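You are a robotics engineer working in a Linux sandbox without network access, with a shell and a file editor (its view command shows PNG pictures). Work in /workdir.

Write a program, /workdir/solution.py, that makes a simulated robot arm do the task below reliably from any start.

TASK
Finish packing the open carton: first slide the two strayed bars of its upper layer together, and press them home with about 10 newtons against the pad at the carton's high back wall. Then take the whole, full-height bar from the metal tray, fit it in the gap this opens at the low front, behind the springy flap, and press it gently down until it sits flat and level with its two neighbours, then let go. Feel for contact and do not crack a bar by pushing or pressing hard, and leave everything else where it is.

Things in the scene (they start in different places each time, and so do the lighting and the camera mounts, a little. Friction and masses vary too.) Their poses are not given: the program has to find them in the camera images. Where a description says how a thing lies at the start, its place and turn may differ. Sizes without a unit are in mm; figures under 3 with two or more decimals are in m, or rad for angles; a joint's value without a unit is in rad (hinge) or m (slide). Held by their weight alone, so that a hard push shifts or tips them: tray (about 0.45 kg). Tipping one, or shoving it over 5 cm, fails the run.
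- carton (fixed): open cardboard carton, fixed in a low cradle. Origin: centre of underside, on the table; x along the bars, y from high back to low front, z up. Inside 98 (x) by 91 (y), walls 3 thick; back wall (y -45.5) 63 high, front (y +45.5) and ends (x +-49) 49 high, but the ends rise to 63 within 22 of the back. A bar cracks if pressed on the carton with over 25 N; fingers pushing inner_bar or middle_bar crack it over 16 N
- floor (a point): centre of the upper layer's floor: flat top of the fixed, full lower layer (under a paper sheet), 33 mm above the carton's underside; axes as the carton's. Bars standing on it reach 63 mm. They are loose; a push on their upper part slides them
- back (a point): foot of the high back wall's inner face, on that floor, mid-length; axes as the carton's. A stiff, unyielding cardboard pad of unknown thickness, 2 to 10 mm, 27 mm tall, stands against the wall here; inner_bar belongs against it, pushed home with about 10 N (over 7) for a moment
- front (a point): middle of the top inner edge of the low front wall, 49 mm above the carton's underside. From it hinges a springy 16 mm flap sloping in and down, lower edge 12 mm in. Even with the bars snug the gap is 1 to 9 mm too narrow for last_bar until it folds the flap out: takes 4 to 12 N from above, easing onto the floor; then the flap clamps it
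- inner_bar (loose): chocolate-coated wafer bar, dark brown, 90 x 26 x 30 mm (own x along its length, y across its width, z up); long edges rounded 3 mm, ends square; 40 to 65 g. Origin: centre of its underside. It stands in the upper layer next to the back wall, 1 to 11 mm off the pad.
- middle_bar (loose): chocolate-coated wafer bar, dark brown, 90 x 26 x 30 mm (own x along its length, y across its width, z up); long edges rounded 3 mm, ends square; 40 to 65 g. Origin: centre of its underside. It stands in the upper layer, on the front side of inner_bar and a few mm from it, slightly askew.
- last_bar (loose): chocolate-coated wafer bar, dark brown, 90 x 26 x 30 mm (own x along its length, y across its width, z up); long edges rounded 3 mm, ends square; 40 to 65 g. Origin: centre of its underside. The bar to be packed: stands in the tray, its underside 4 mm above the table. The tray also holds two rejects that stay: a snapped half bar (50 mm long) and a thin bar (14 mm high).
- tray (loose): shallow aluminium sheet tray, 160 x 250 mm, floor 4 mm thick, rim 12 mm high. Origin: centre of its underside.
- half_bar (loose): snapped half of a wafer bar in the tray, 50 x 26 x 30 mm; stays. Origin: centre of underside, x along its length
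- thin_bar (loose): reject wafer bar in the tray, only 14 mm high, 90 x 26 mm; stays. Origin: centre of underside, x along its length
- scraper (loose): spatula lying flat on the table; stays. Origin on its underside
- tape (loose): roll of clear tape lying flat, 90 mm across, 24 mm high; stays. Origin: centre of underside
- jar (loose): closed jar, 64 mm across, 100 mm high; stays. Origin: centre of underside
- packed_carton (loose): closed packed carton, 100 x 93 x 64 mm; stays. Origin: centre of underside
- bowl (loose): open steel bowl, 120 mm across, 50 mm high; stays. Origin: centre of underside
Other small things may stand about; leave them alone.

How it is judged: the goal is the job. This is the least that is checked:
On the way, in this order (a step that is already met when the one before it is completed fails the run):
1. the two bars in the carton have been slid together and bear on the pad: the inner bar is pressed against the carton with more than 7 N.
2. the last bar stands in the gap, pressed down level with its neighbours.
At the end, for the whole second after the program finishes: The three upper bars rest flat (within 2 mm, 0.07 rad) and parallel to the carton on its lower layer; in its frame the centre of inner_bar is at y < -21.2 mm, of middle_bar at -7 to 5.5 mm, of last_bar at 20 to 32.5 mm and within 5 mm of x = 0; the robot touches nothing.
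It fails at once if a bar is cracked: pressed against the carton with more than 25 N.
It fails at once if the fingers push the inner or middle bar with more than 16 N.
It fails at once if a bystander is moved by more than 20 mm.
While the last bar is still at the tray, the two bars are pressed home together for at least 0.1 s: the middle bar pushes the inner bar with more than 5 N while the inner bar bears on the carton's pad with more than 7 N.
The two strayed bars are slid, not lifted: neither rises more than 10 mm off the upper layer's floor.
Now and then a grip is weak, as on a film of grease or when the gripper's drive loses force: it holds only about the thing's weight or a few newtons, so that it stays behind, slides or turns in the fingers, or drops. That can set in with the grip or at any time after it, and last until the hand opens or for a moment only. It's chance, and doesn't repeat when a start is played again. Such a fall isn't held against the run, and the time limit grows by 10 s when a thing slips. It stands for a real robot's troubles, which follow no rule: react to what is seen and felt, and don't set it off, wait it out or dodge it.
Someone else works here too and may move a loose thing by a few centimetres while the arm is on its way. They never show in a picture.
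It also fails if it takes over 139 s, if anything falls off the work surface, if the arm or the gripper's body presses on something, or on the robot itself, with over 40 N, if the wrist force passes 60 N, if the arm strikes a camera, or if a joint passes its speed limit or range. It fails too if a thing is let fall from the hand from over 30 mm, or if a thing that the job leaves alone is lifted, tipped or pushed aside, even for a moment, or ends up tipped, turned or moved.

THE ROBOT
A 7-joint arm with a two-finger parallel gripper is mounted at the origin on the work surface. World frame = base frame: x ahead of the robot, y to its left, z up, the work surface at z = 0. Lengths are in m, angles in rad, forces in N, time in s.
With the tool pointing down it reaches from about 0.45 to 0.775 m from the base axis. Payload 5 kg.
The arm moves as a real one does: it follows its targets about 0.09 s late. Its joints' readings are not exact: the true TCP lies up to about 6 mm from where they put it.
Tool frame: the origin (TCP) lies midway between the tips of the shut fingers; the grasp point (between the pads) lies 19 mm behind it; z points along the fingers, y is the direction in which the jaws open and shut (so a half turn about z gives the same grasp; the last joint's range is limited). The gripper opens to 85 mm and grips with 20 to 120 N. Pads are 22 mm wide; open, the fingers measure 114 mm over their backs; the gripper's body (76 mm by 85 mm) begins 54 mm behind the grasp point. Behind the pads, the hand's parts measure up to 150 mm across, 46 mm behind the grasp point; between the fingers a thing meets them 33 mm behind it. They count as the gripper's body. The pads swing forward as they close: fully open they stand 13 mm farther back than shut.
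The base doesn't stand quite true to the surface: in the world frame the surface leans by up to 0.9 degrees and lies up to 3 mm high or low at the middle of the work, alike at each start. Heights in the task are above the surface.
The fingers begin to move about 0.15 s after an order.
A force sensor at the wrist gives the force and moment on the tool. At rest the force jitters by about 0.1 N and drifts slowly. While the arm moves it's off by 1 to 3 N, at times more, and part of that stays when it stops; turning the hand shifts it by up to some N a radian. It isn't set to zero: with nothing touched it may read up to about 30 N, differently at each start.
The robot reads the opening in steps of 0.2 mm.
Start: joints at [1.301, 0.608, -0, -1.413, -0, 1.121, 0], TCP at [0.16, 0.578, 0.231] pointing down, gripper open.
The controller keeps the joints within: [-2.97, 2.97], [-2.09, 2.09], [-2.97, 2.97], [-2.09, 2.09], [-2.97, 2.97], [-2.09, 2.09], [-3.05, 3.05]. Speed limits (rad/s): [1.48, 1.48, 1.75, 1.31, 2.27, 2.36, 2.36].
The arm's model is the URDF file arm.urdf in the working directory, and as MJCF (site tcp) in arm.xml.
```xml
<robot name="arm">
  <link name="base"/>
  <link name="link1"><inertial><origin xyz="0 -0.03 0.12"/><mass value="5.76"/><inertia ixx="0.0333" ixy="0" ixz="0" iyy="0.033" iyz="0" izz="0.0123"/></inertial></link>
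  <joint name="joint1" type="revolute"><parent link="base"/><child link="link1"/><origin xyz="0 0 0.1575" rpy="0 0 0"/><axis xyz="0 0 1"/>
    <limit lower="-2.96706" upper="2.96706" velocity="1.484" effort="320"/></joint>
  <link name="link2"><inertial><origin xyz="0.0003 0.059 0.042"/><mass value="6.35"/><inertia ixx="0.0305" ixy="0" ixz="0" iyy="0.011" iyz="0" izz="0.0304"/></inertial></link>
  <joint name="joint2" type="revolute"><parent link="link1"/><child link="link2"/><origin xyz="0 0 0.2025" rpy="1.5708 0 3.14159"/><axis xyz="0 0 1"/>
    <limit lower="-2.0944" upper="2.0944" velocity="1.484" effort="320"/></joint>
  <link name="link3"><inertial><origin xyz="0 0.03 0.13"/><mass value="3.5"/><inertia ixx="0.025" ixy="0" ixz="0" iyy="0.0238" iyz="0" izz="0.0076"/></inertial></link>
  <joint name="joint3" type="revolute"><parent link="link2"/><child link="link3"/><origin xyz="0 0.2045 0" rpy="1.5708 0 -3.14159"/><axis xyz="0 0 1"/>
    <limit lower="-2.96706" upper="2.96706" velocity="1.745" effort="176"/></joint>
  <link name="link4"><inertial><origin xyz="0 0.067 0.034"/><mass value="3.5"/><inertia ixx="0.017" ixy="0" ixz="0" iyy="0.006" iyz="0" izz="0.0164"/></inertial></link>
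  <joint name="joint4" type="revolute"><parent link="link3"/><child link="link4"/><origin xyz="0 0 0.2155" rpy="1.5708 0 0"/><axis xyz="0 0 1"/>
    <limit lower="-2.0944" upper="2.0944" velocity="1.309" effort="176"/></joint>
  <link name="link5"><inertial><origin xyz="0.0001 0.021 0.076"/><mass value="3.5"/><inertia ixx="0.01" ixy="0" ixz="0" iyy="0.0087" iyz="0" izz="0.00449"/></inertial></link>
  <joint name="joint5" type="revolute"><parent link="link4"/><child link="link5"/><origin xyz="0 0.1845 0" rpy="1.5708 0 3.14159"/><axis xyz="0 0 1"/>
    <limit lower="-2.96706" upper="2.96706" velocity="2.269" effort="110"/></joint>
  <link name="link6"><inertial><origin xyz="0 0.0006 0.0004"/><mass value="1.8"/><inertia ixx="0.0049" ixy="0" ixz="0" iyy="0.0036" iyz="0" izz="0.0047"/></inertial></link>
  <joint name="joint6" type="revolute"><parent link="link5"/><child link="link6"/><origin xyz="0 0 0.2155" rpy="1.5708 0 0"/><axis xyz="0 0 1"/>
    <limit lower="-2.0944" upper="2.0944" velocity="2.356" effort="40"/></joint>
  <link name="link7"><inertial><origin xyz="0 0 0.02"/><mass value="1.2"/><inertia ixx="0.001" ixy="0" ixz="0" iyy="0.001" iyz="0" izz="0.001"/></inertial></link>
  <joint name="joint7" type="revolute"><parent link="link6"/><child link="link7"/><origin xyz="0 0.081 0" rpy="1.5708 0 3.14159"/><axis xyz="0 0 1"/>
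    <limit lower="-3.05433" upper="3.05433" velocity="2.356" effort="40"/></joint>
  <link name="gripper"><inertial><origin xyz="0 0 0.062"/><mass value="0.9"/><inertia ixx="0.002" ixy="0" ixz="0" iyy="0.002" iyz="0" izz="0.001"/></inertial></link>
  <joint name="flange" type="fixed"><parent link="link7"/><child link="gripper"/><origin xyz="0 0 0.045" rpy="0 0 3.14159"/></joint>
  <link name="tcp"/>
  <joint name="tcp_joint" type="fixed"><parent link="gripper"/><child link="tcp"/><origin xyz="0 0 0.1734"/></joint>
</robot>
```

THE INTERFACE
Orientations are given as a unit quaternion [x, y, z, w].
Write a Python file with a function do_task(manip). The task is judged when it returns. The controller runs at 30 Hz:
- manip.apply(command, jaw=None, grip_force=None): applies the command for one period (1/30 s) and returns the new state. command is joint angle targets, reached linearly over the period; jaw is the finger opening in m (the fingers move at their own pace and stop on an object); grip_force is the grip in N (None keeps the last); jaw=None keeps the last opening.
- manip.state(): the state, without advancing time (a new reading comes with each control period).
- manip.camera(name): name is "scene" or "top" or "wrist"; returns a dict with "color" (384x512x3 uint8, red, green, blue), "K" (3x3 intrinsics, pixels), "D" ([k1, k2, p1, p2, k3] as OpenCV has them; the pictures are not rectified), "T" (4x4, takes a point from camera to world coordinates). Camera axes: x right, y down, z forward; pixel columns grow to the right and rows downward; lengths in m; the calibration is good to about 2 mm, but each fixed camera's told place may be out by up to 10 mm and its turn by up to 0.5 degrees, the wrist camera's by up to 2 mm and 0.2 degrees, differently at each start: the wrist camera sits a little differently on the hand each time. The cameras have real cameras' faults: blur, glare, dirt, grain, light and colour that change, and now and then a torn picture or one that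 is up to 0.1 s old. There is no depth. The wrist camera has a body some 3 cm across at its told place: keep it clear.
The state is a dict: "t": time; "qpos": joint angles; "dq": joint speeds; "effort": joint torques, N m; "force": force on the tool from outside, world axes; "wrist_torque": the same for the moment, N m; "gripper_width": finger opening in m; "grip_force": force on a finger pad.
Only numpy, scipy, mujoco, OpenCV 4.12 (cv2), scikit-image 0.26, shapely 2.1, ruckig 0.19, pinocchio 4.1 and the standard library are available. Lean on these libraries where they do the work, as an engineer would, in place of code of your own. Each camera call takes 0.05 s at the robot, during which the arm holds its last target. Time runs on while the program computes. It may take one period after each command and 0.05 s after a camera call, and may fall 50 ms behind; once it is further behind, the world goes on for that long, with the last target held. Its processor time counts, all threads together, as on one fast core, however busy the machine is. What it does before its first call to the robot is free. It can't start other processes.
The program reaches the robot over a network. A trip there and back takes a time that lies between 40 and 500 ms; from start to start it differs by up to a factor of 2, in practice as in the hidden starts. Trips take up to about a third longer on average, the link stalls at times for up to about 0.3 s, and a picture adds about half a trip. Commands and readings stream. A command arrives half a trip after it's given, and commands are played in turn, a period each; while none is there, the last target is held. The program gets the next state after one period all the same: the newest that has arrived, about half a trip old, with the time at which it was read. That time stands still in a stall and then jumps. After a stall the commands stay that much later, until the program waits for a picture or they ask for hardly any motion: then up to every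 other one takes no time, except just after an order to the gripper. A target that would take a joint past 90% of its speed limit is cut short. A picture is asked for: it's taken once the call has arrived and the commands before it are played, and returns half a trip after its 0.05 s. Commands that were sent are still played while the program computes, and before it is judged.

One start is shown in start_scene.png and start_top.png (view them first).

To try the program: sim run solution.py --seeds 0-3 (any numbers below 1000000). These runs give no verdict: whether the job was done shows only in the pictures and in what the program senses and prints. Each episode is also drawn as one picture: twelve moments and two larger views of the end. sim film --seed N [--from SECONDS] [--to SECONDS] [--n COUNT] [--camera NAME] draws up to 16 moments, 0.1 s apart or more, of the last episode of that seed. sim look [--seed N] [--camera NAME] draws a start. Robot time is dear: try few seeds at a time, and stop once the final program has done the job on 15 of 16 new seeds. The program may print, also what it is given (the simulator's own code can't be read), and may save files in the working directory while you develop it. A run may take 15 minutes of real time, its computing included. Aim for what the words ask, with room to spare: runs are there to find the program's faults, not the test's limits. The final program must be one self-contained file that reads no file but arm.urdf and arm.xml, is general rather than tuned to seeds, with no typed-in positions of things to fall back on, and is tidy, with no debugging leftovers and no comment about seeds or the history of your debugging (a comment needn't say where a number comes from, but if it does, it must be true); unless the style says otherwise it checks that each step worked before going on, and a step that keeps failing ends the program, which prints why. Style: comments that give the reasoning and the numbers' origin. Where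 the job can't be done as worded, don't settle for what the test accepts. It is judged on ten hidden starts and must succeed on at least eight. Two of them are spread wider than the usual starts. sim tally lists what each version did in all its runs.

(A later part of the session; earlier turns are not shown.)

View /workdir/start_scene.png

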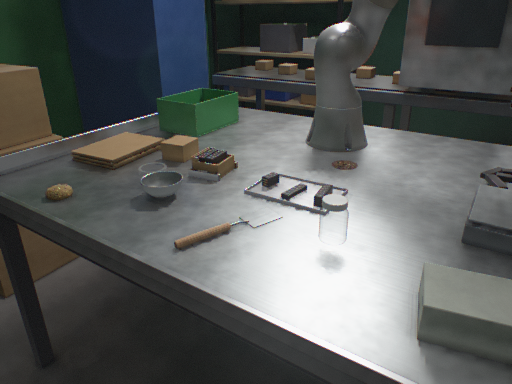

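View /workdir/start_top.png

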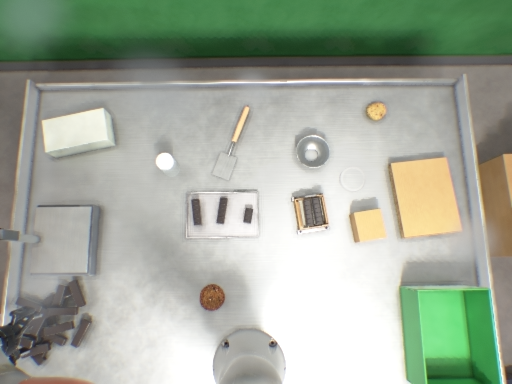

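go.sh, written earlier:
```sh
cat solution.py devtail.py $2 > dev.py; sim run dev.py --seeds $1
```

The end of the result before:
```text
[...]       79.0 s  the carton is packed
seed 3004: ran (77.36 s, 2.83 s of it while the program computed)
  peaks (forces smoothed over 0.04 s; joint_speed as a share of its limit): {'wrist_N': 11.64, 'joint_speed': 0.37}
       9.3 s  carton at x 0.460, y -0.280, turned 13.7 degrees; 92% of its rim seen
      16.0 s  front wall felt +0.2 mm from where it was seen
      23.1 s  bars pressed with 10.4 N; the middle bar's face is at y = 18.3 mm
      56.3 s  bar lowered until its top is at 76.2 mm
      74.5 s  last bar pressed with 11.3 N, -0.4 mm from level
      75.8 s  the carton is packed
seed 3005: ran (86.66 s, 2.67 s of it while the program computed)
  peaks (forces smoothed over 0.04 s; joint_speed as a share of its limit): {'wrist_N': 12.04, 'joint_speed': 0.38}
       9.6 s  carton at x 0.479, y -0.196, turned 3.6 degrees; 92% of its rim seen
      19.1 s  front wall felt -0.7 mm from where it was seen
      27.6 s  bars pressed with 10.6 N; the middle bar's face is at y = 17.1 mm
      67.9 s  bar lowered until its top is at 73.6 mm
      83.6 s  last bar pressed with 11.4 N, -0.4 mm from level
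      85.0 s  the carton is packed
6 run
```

```bash
cd /workdir; sim run solution.py --seeds 3006-3010 | grep -v "drawn\|printed"
```

```bash
cd /workdir; sim run solution.py --seeds 3011-3015 | grep -v "drawn\|printed"
```

```text
seed 3006: ran (77.42 s, 2.67 s of it while the program computed)
  peaks (forces smoothed over 0.04 s; joint_speed as a share of its limit): {'wrist_N': 11.7, 'joint_speed': 0.4}
       8.7 s  carton at x 0.489, y -0.076, turned 3.2 degrees; 72% of its rim seen
      15.9 s  front wall felt +0.1 mm from where it was seen
      26.3 s  bars pressed with 10.7 N; the middle bar's face is at y = 10.9 mm
      62.4 s  bar lowered until its top is at 73.6 mm
      74.5 s  last bar pressed with 11.4 N, -0.5 mm from level
      75.8 s  the carton is packed
seed 3007: ran (72.18 s, 2.62 s of it while the program computed)
  peaks (forces smoothed over 0.04 s; joint_speed as a share of its limit): {'wrist_N': 13.21, 'joint_speed': 0.54}
       8.3 s  carton at x 0.456, y -0.014, turned 16.9 degrees; 79% of its rim seen
      15.4 s  front wall felt +0.1 mm from where it was seen
      24.3 s  bars pressed with 10.5 N; the middle bar's face is at y = 12.9 mm
      57.5 s  bar lowered until its top is at 73.6 mm
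      69.3 s  last bar pressed with 12.9 N, -0.5 mm from level
      70.6 s  the carton is packed
seed 3008: ran (78.48 s, 2.65 s of it while the program computed)
  peaks (forces smoothed over 0.04 s; joint_speed as a share of its limit): {'wrist_N': 10.69, 'joint_speed': 0.36}
       9.0 s  carton at x 0.547, y -0.193, turned 9.3 degrees; 84% of its rim seen
      16.9 s  front wall felt -0.3 mm from where it was seen
      26.8 s  bars pressed with 10.5 N; the middle bar's face is at y = 14.2 mm
      62.4 s  bar lowered until its top is at 73.6 mm
      75.5 s  last bar pressed with 9.5 N, -0.5 mm from level
      76.9 s  the carton is packed
seed 3009: ran (81.19 s, 2.66 s of it while the program computed)
  peaks (forces smoothed over 0.04 s; joint_speed as a share of its limit): {'wrist_N': 10.58, 'joint_speed': 0.35}
       8.9 s  carton at x 0.629, y -0.105, turned 17.1 degrees; 86% of its rim seen
      15.4 s  front wall felt +1.5 mm from where it was seen
      25.1 s  bars pressed with 10.7 N; the middle bar's face is at y = 15.7 mm
      62.3 s  bar lowered until its top is at 73.6 mm
      78.2 s  last bar pressed with 9.0 N, -0.4 mm from level
      79.5 s  the carton is packed
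seed 3010: ran (86.22 s, 2.66 s of it while the program computed)
  peaks (forces smoothed over 0.04 s; joint_speed as a share of its limit): {'wrist_N': 10.74, 'joint_speed': 0.36}
       9.6 s  carton at x 0.571, y -0.319, turned 3.8 degrees; 97% of its rim seen
      18.1 s  front wall felt -0.1 mm from where it was seen
      28.7 s  bars pressed with 10.5 N; the middle bar's face is at y = 14.3 mm
      67.4 s  bar lowered until its top is at 73.6 mm
      83.1 s  last bar pressed with 8.7 N, -0.4 mm from level
      84.5 s  the carton is packed
5 run
```

```text
seed 3011: ran (74.63 s, 2.7 s of it while the program computed)
  peaks (forces smoothed over 0.04 s; joint_speed as a share of its limit): {'wrist_N': 11.82, 'joint_speed': 0.52}
       8.4 s  carton at x 0.501, y -0.017, turned 18.9 degrees; 80% of its rim seen
      15.1 s  front wall felt +0.6 mm from where it was seen
      24.4 s  bars pressed with 10.4 N; the middle bar's face is at y = 13.1 mm
      59.3 s  bar lowered until its top is at 73.6 mm
      71.7 s  last bar pressed with 11.2 N, -0.5 mm from level
      73.0 s  the carton is packed
seed 3012: ran (90.11 s, 2.8 s of it while the program computed)
  peaks (forces smoothed over 0.04 s; joint_speed as a share of its limit): {'wrist_N': 11.17, 'joint_speed': 0.38}
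       9.4 s  carton at x 0.508, y -0.176, turned 10.8 degrees; 88% of its rim seen
      18.6 s  front wall felt -0.6 mm from where it was seen
      27.5 s  bars pressed with 10.6 N; the middle bar's face is at y = 16.8 mm
      65.7 s  bar lowered until its top is at 76.7 mm
      87.0 s  last bar pressed with 10.6 N, -0.5 mm from level
      88.4 s  the carton is packed
seed 3013: ran (99.39 s, 2.84 s of it while the program computed)
  peaks (forces smoothed over 0.04 s; joint_speed as a share of its limit): {'wrist_N': 10.99, 'joint_speed': 0.34}
       9.6 s  carton at x 0.576, y -0.240, turned 11.0 degrees; 77% of its rim seen
      16.8 s  front wall felt +1.7 mm from where it was seen
      26.0 s  bars pressed with 10.5 N; the middle bar's face is at y = 17.3 mm
      44.1 s  the bar has slipped from the fingers
      78.4 s  bar lowered until its top is at 73.6 mm
      96.2 s  last bar pressed with 9.6 N, -0.4 mm from level
      97.7 s  the carton is packed
seed 3014: ran (82.78 s, 2.6 s of it while the program computed)
  peaks (forces smoothed over 0.04 s; joint_speed as a share of its limit): {'wrist_N': 10.69, 'joint_speed': 0.34}
       8.7 s  carton at x 0.578, y -0.072, turned 4.9 degrees; 80% of its rim seen
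      17.0 s  front wall felt -0.3 mm from where it was seen
      28.9 s  bars pressed with 10.8 N; the middle bar's face is at y = 11.5 mm
      65.9 s  bar lowered until its top is at 73.6 mm
      79.8 s  last bar pressed with 9.2 N, -0.5 mm from level
      81.1 s  the carton is packed
seed 3015: stopped at 33.70 s: the force at the wrist passed 60 N (33.7 s, 2.98 s of it while the program computed)
  peaks (forces smoothed over 0.04 s; joint_speed as a share of its limit): {'wrist_N': 69.06, 'joint_speed': 0.41}
       8.7 s  carton at x 0.454, y -0.126, turned 19.3 degrees; 89% of its rim seen
      15.9 s  front wall felt -0.5 mm from where it was seen
      25.4 s  bars pressed with 10.4 N; the middle bar's face is at y = 11.6 mm
5 run
```

```bash
cd /workdir; sim film --seed 3015 --from 27 --to 33.7 --n 12 --camera wrist; cp pics/$(ls -t pics | head -1) m2.png; python -c "
import cv2,glob,numpy as np
ims=[]
for s in range(3000,3016):
    im=cv2.imread(glob.glob(f'pics/film_*_{s}.png')[-1]);a=((im[675:,:600]/255.)**.7*255).astype('u1')[60:450,150:560];b=im[675:,600:][140:340,130:440]
    ims.append(cv2.putText(np.vstack([a,cv2.resize(b,(410,200))]),str(s),(5,22),0,.8,(0,255,0),2))
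cv2.imwrite('m.png',cv2.resize(np.vstack([np.hstack(ims[i*4:i*4+4]) for i in range(4)]),None,fx=.8,fy=.8))"
```

View /workdir/m2.png

View /workdir/m.png

```text
picture: /workdir/pics/part_2_3015.png
```

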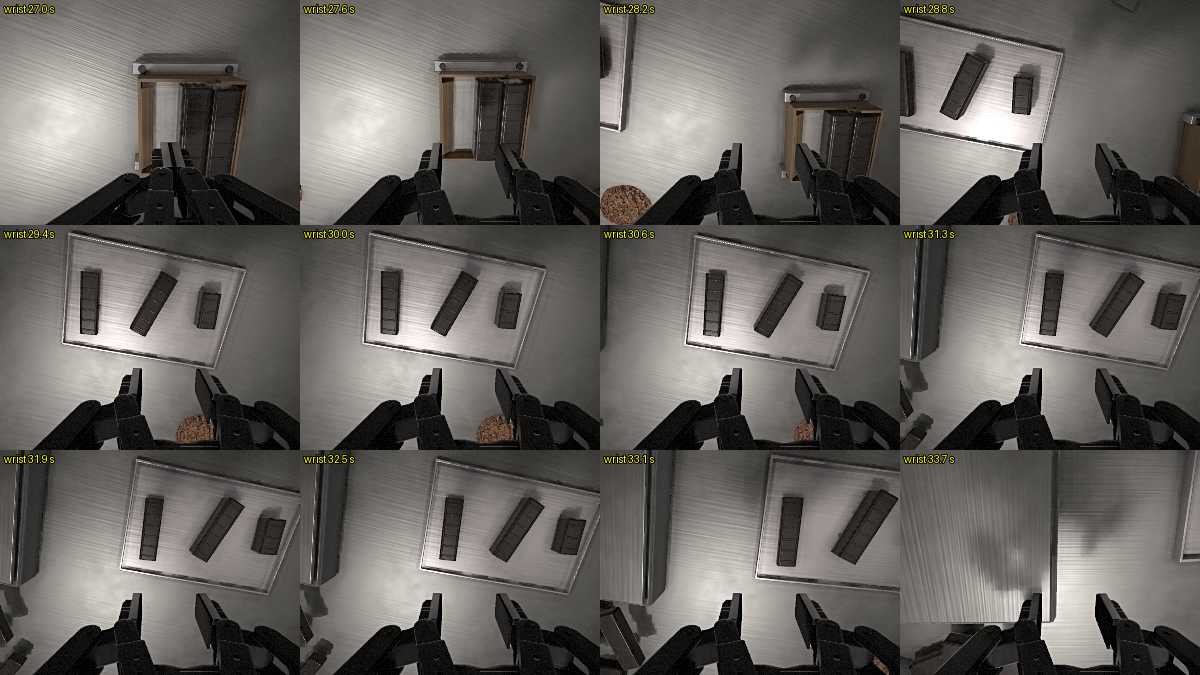

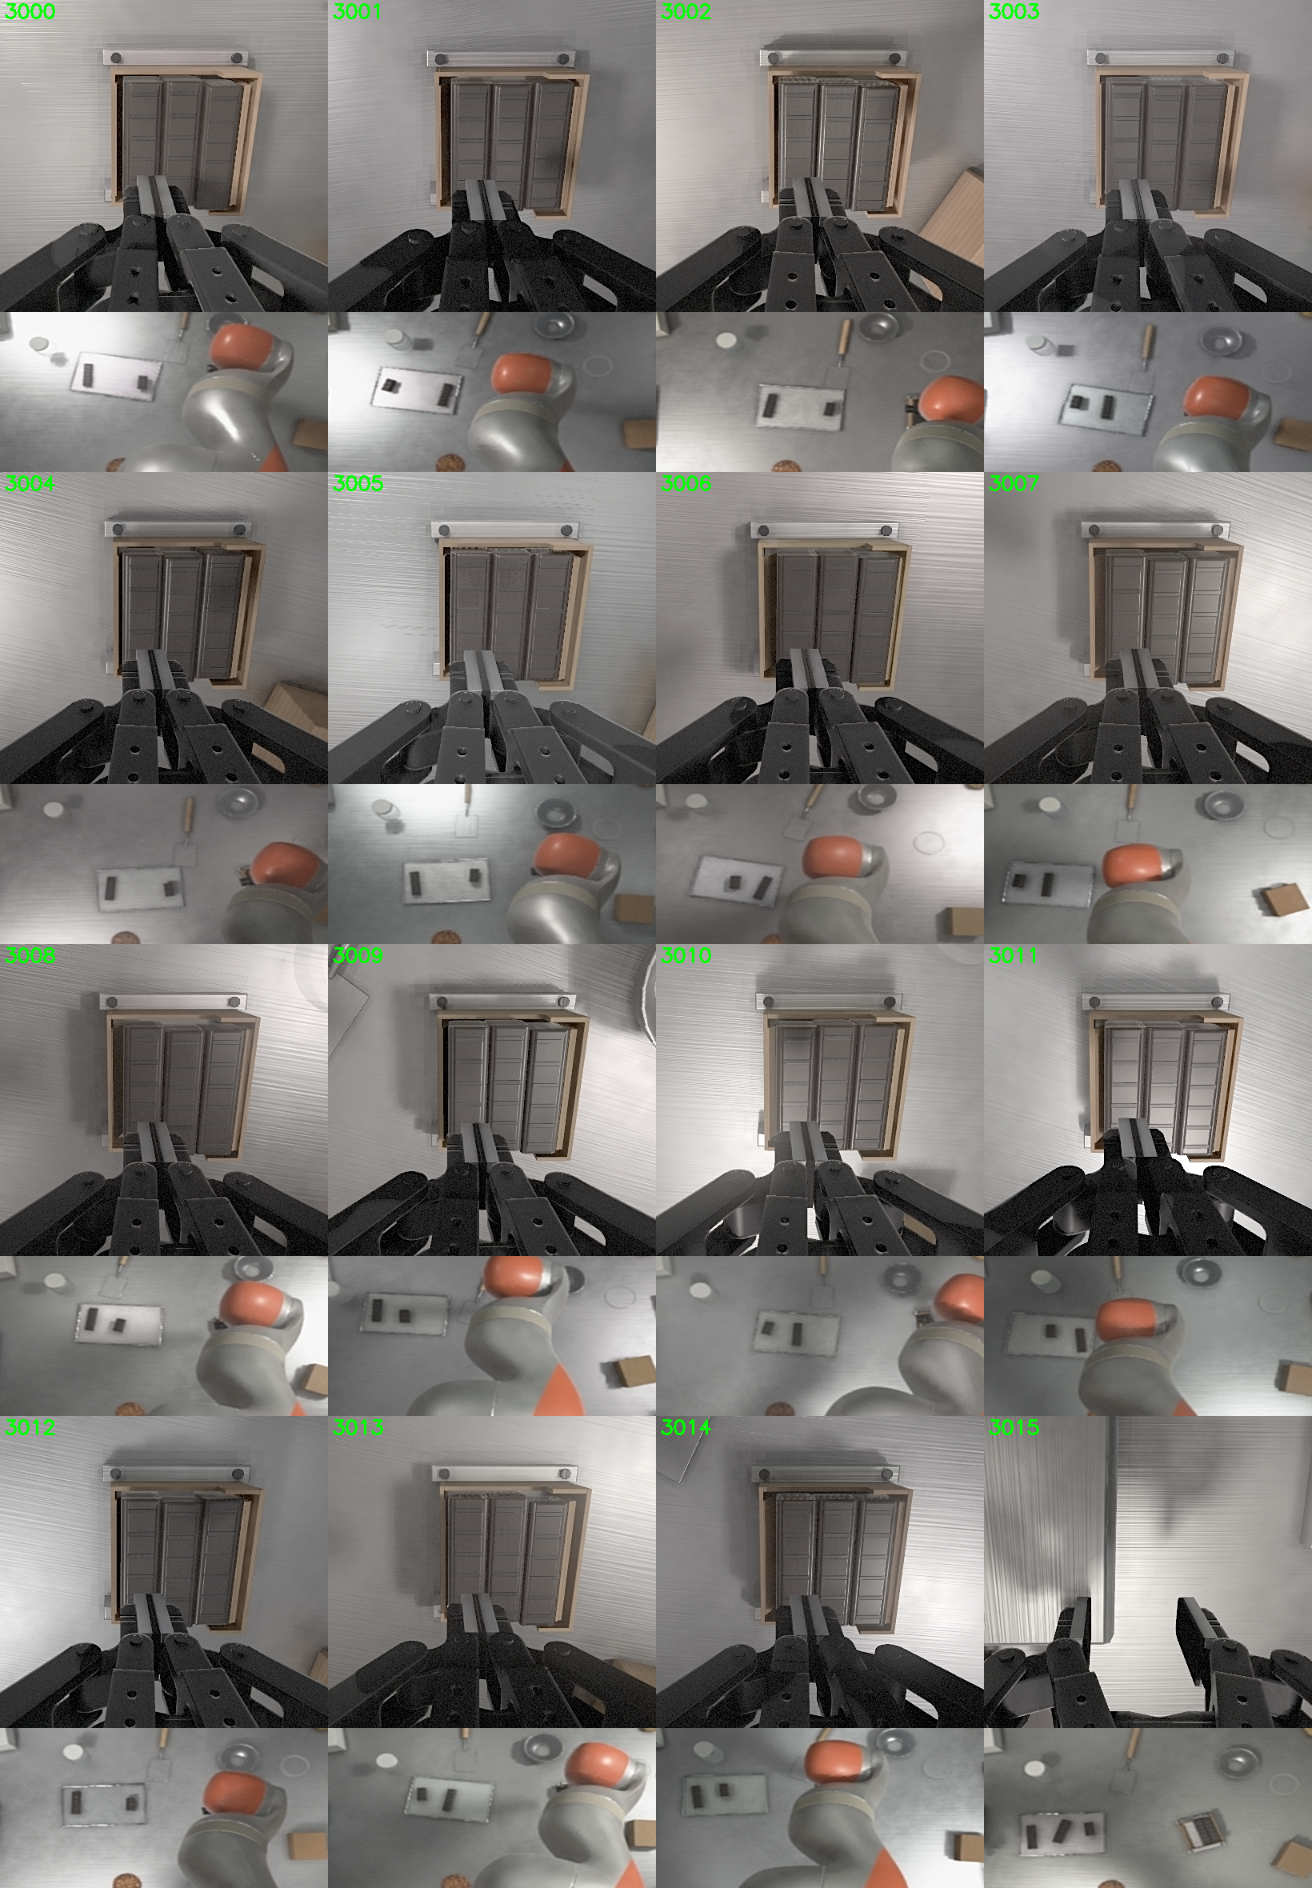

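```bash
cd /workdir; md5sum solution.py; grep -n -i "seed\|#DEV\|pickle\|open(" solution.py; mkdir -p scratch; mv an.py base.py coarse.py dev.py devtail.py ex.py go.sh i1.py i2.py inj.py probe.py rect.py solution_dev.py t.py vis.py m*.png d scratch/; rm -rf __pycache__; ls; sim tally
```

```text
e007992803eecfc91a3bd88f31e9c784  solution.py
arm.urdf
arm.xml
pics
scratch
solution.py
start_scene.png
start_top.png
versions 1-4: 7 runs
version 5, dev.py: 4 runs, on seeds 4-7; peak wrist force 11 N, highest fall 0 mm, largest shift of a thing to be left alone 0 mm
version 6, dev.py: 2 runs, on seeds 8-9; peak wrist force 32 N, highest fall 49 mm, largest shift of a thing to be left alone 2 mm
version 7, dev.py: 1 runs, on seeds 10; peak wrist force 59 N, highest fall 2 mm, largest shift of a thing to be left alone 0 mm
version 8, dev.py: 2 runs, on seeds 9,11; peak wrist force 72 N, highest fall 22 mm, largest shift of a thing to be left alone 0 mm
version 9, dev.py: 1 runs, on seeds 12; peak wrist force 11 N, highest fall 12 mm, largest shift of a thing to be left alone 0 mm
version 10, dev.py: 5 runs, on seeds 11,18-19,22-23; peak wrist force 72 N, highest fall 1 mm, largest shift of a thing to be left alone 0 mm
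version 11, dev.py: 2 runs, on seeds 18,22; peak wrist force 13 N, highest fall 1 mm, largest shift of a thing to be left alone 0 mm
version 12, solution.py: 10 runs, on seeds 1000-1009; peak wrist force 13 N, highest fall 2 mm, largest shift of a thing to be left alone 0 mm
version 13, dev.py: 2 runs, on seeds 1004,2002; peak wrist force 14 N, highest fall 0 mm, largest shift of a thing to be left alone 0 mm
version 14, solution.py: 8 runs, on seeds 2000-2007; peak wrist force 14 N, highest fall 1 mm, largest shift of a thing to be left alone 52 mm
version 15, dev.py: 2 runs, on seeds 2002-2003; peak wrist force 14 N, highest fall 1 mm, largest shift of a thing to be left alone 0 mm
version 16, solution.py as it stands: 17 runs, on seeds 2003,3000-3015; peak wrist force 69 N, highest fall 1 mm, largest shift of a thing to be left alone 0 mm
```

```bash
cd /workdir; python - <<'E'
import subprocess,cv2,glob,numpy as np
rows=[]
for s in (2000,2001,2004,2005,2006,2007):
    p=subprocess.run(['sim','look','--seed',str(s),'--camera','top'],capture_output=True,text=True).stdout.split()[-1]
    a=cv2.resize(cv2.imread(p),(600,450));b=cv2.imread(glob.glob(f'pics/film_*_{s}.png')[0])[675:,600:]
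    rows.append(cv2.putText(np.hstack([a[90:390,60:540],b[90:390,60:540]]),str(s),(5,22),0,.8,(0,255,0),2))
cv2.imwrite('scratch/m.png',np.vstack([np.hstack(rows[i:i+2]) for i in (0,2,4)]))
E
```

View /workdir/scratch/m.png

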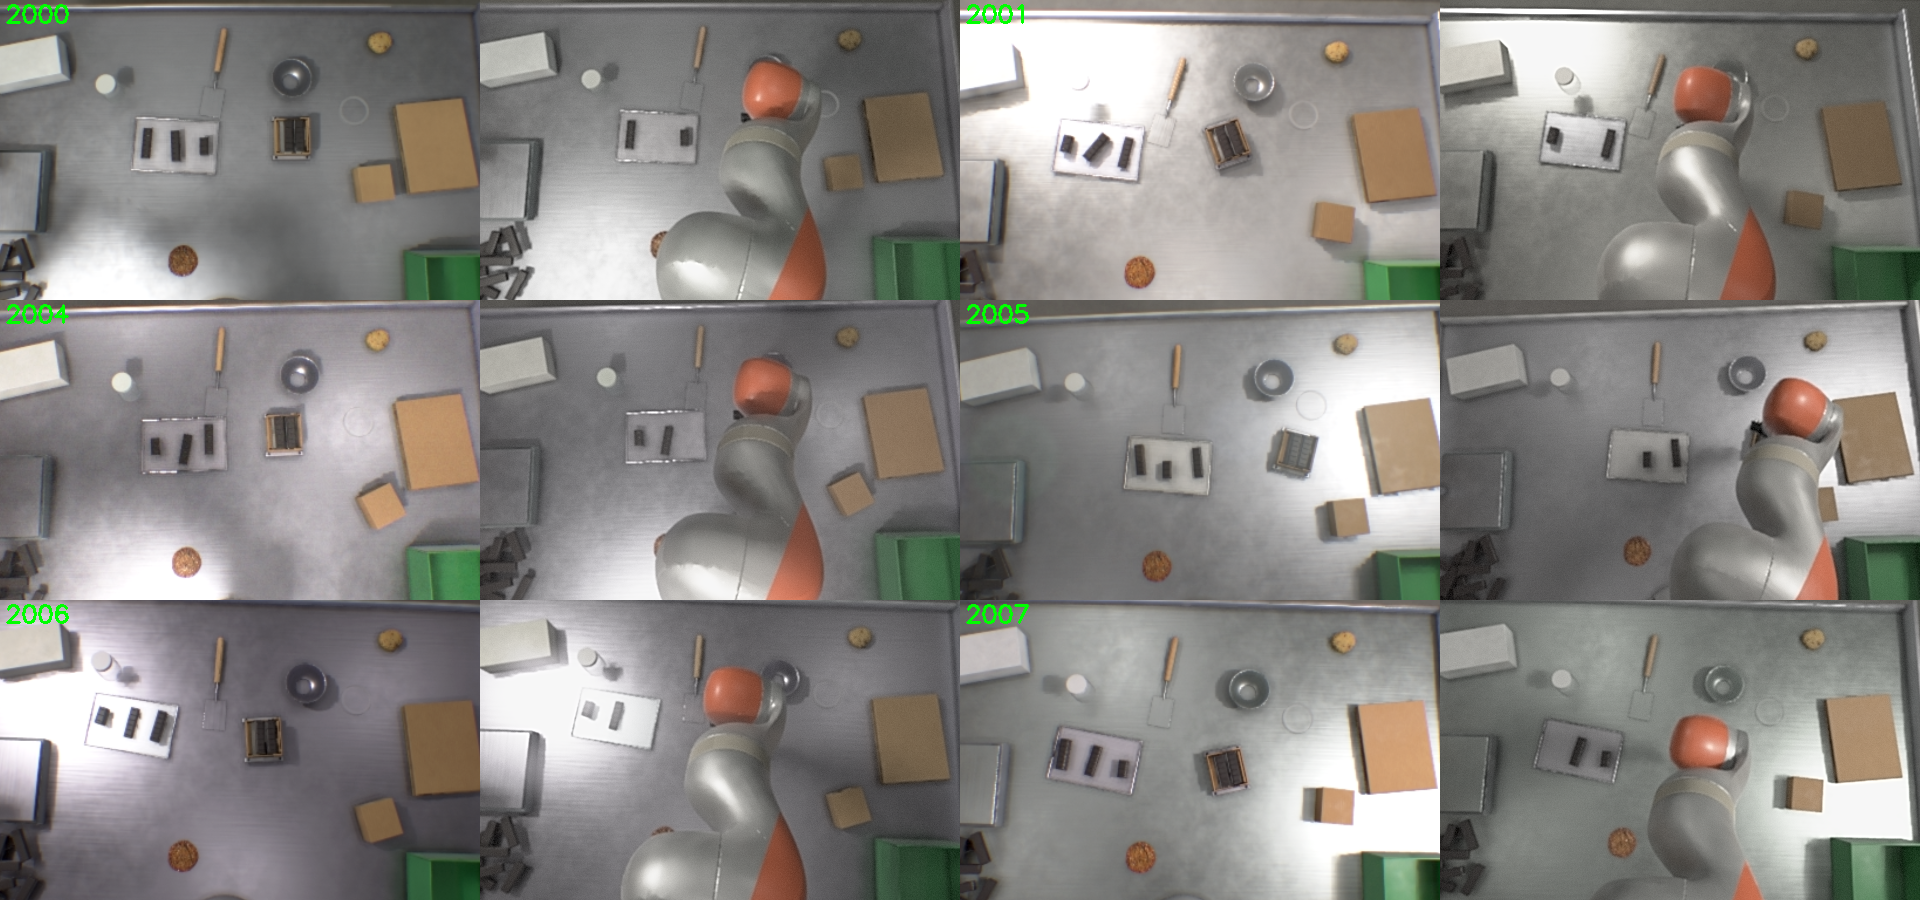

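```bash
cd /workdir; ls -tr pics/film_*_200[23].png; python - <<'E'
import cv2,glob,os,numpy as np
rows=[]
for s in (2002,2003):
    F=sorted(glob.glob(f'pics/film_*_{s}.png'),key=os.path.getmtime)
    rows.append(np.hstack([cv2.putText(cv2.imread(f)[675:,600:].copy(),f[5:],(5,22),0,.8,(0,255,0),2) for f in F[:3]]))
cv2.imwrite('scratch/m.png',np.vstack(rows))
E
```

View /workdir/scratch/m.png

```text
pics/film_43_2002.png
pics/film_43_2003.png
pics/film_44_2002.png
pics/film_46_2002.png
pics/film_46_2003.png
pics/film_47_2003.png
```

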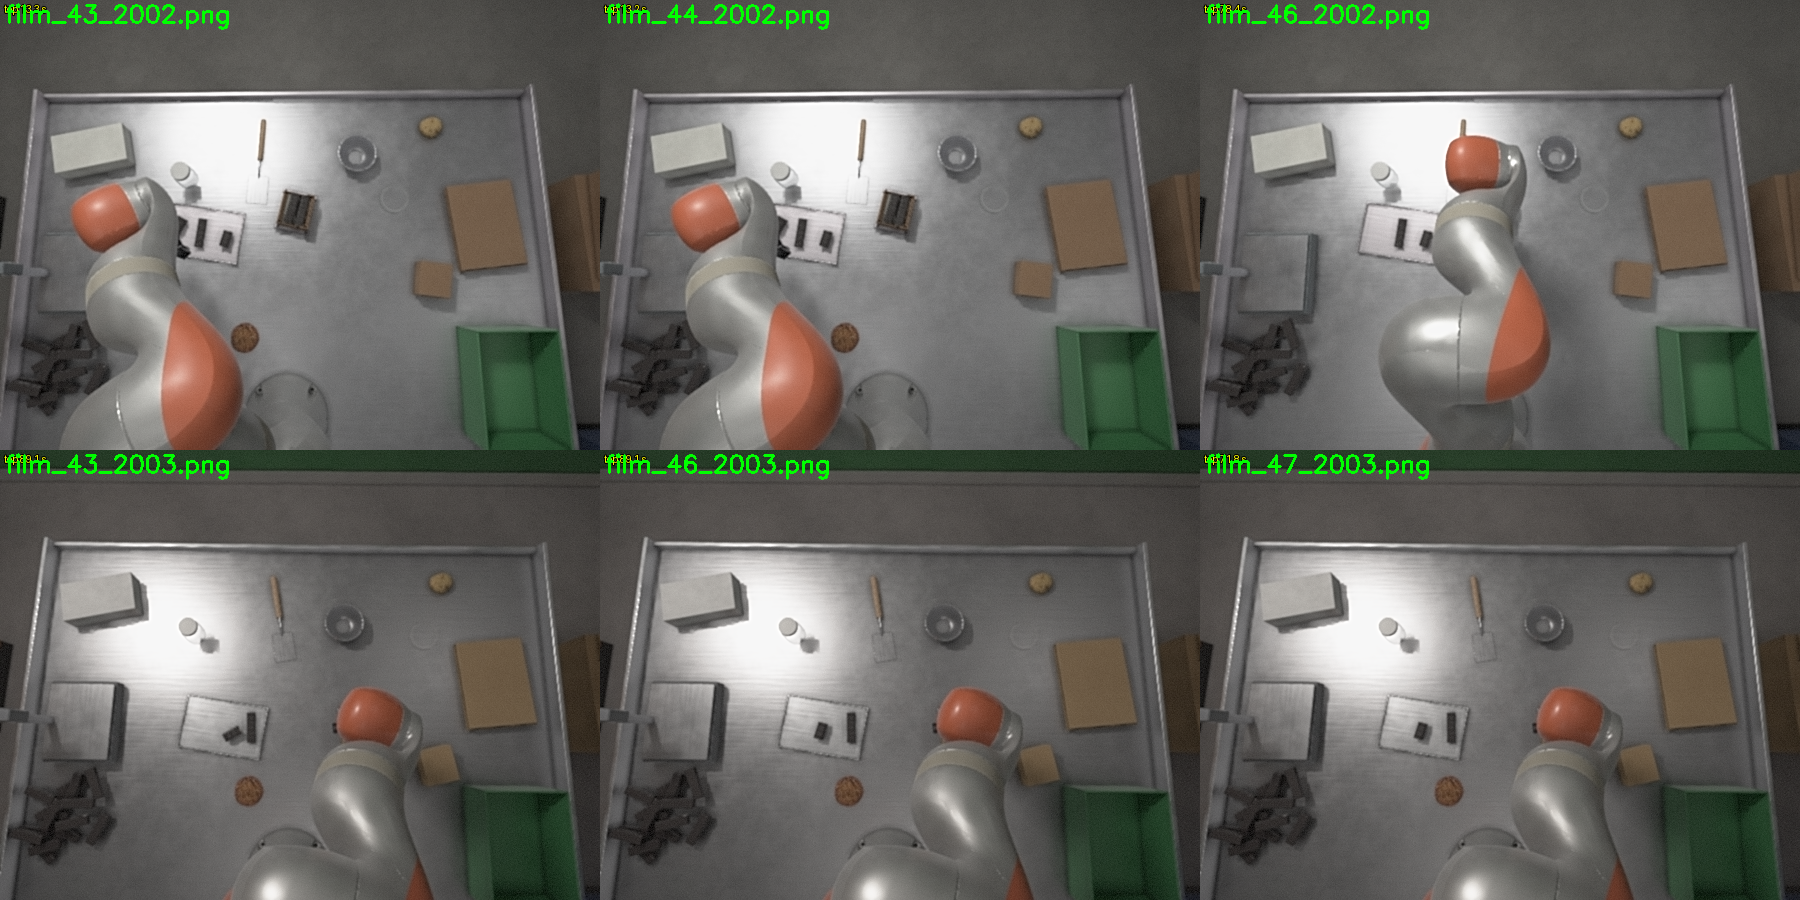

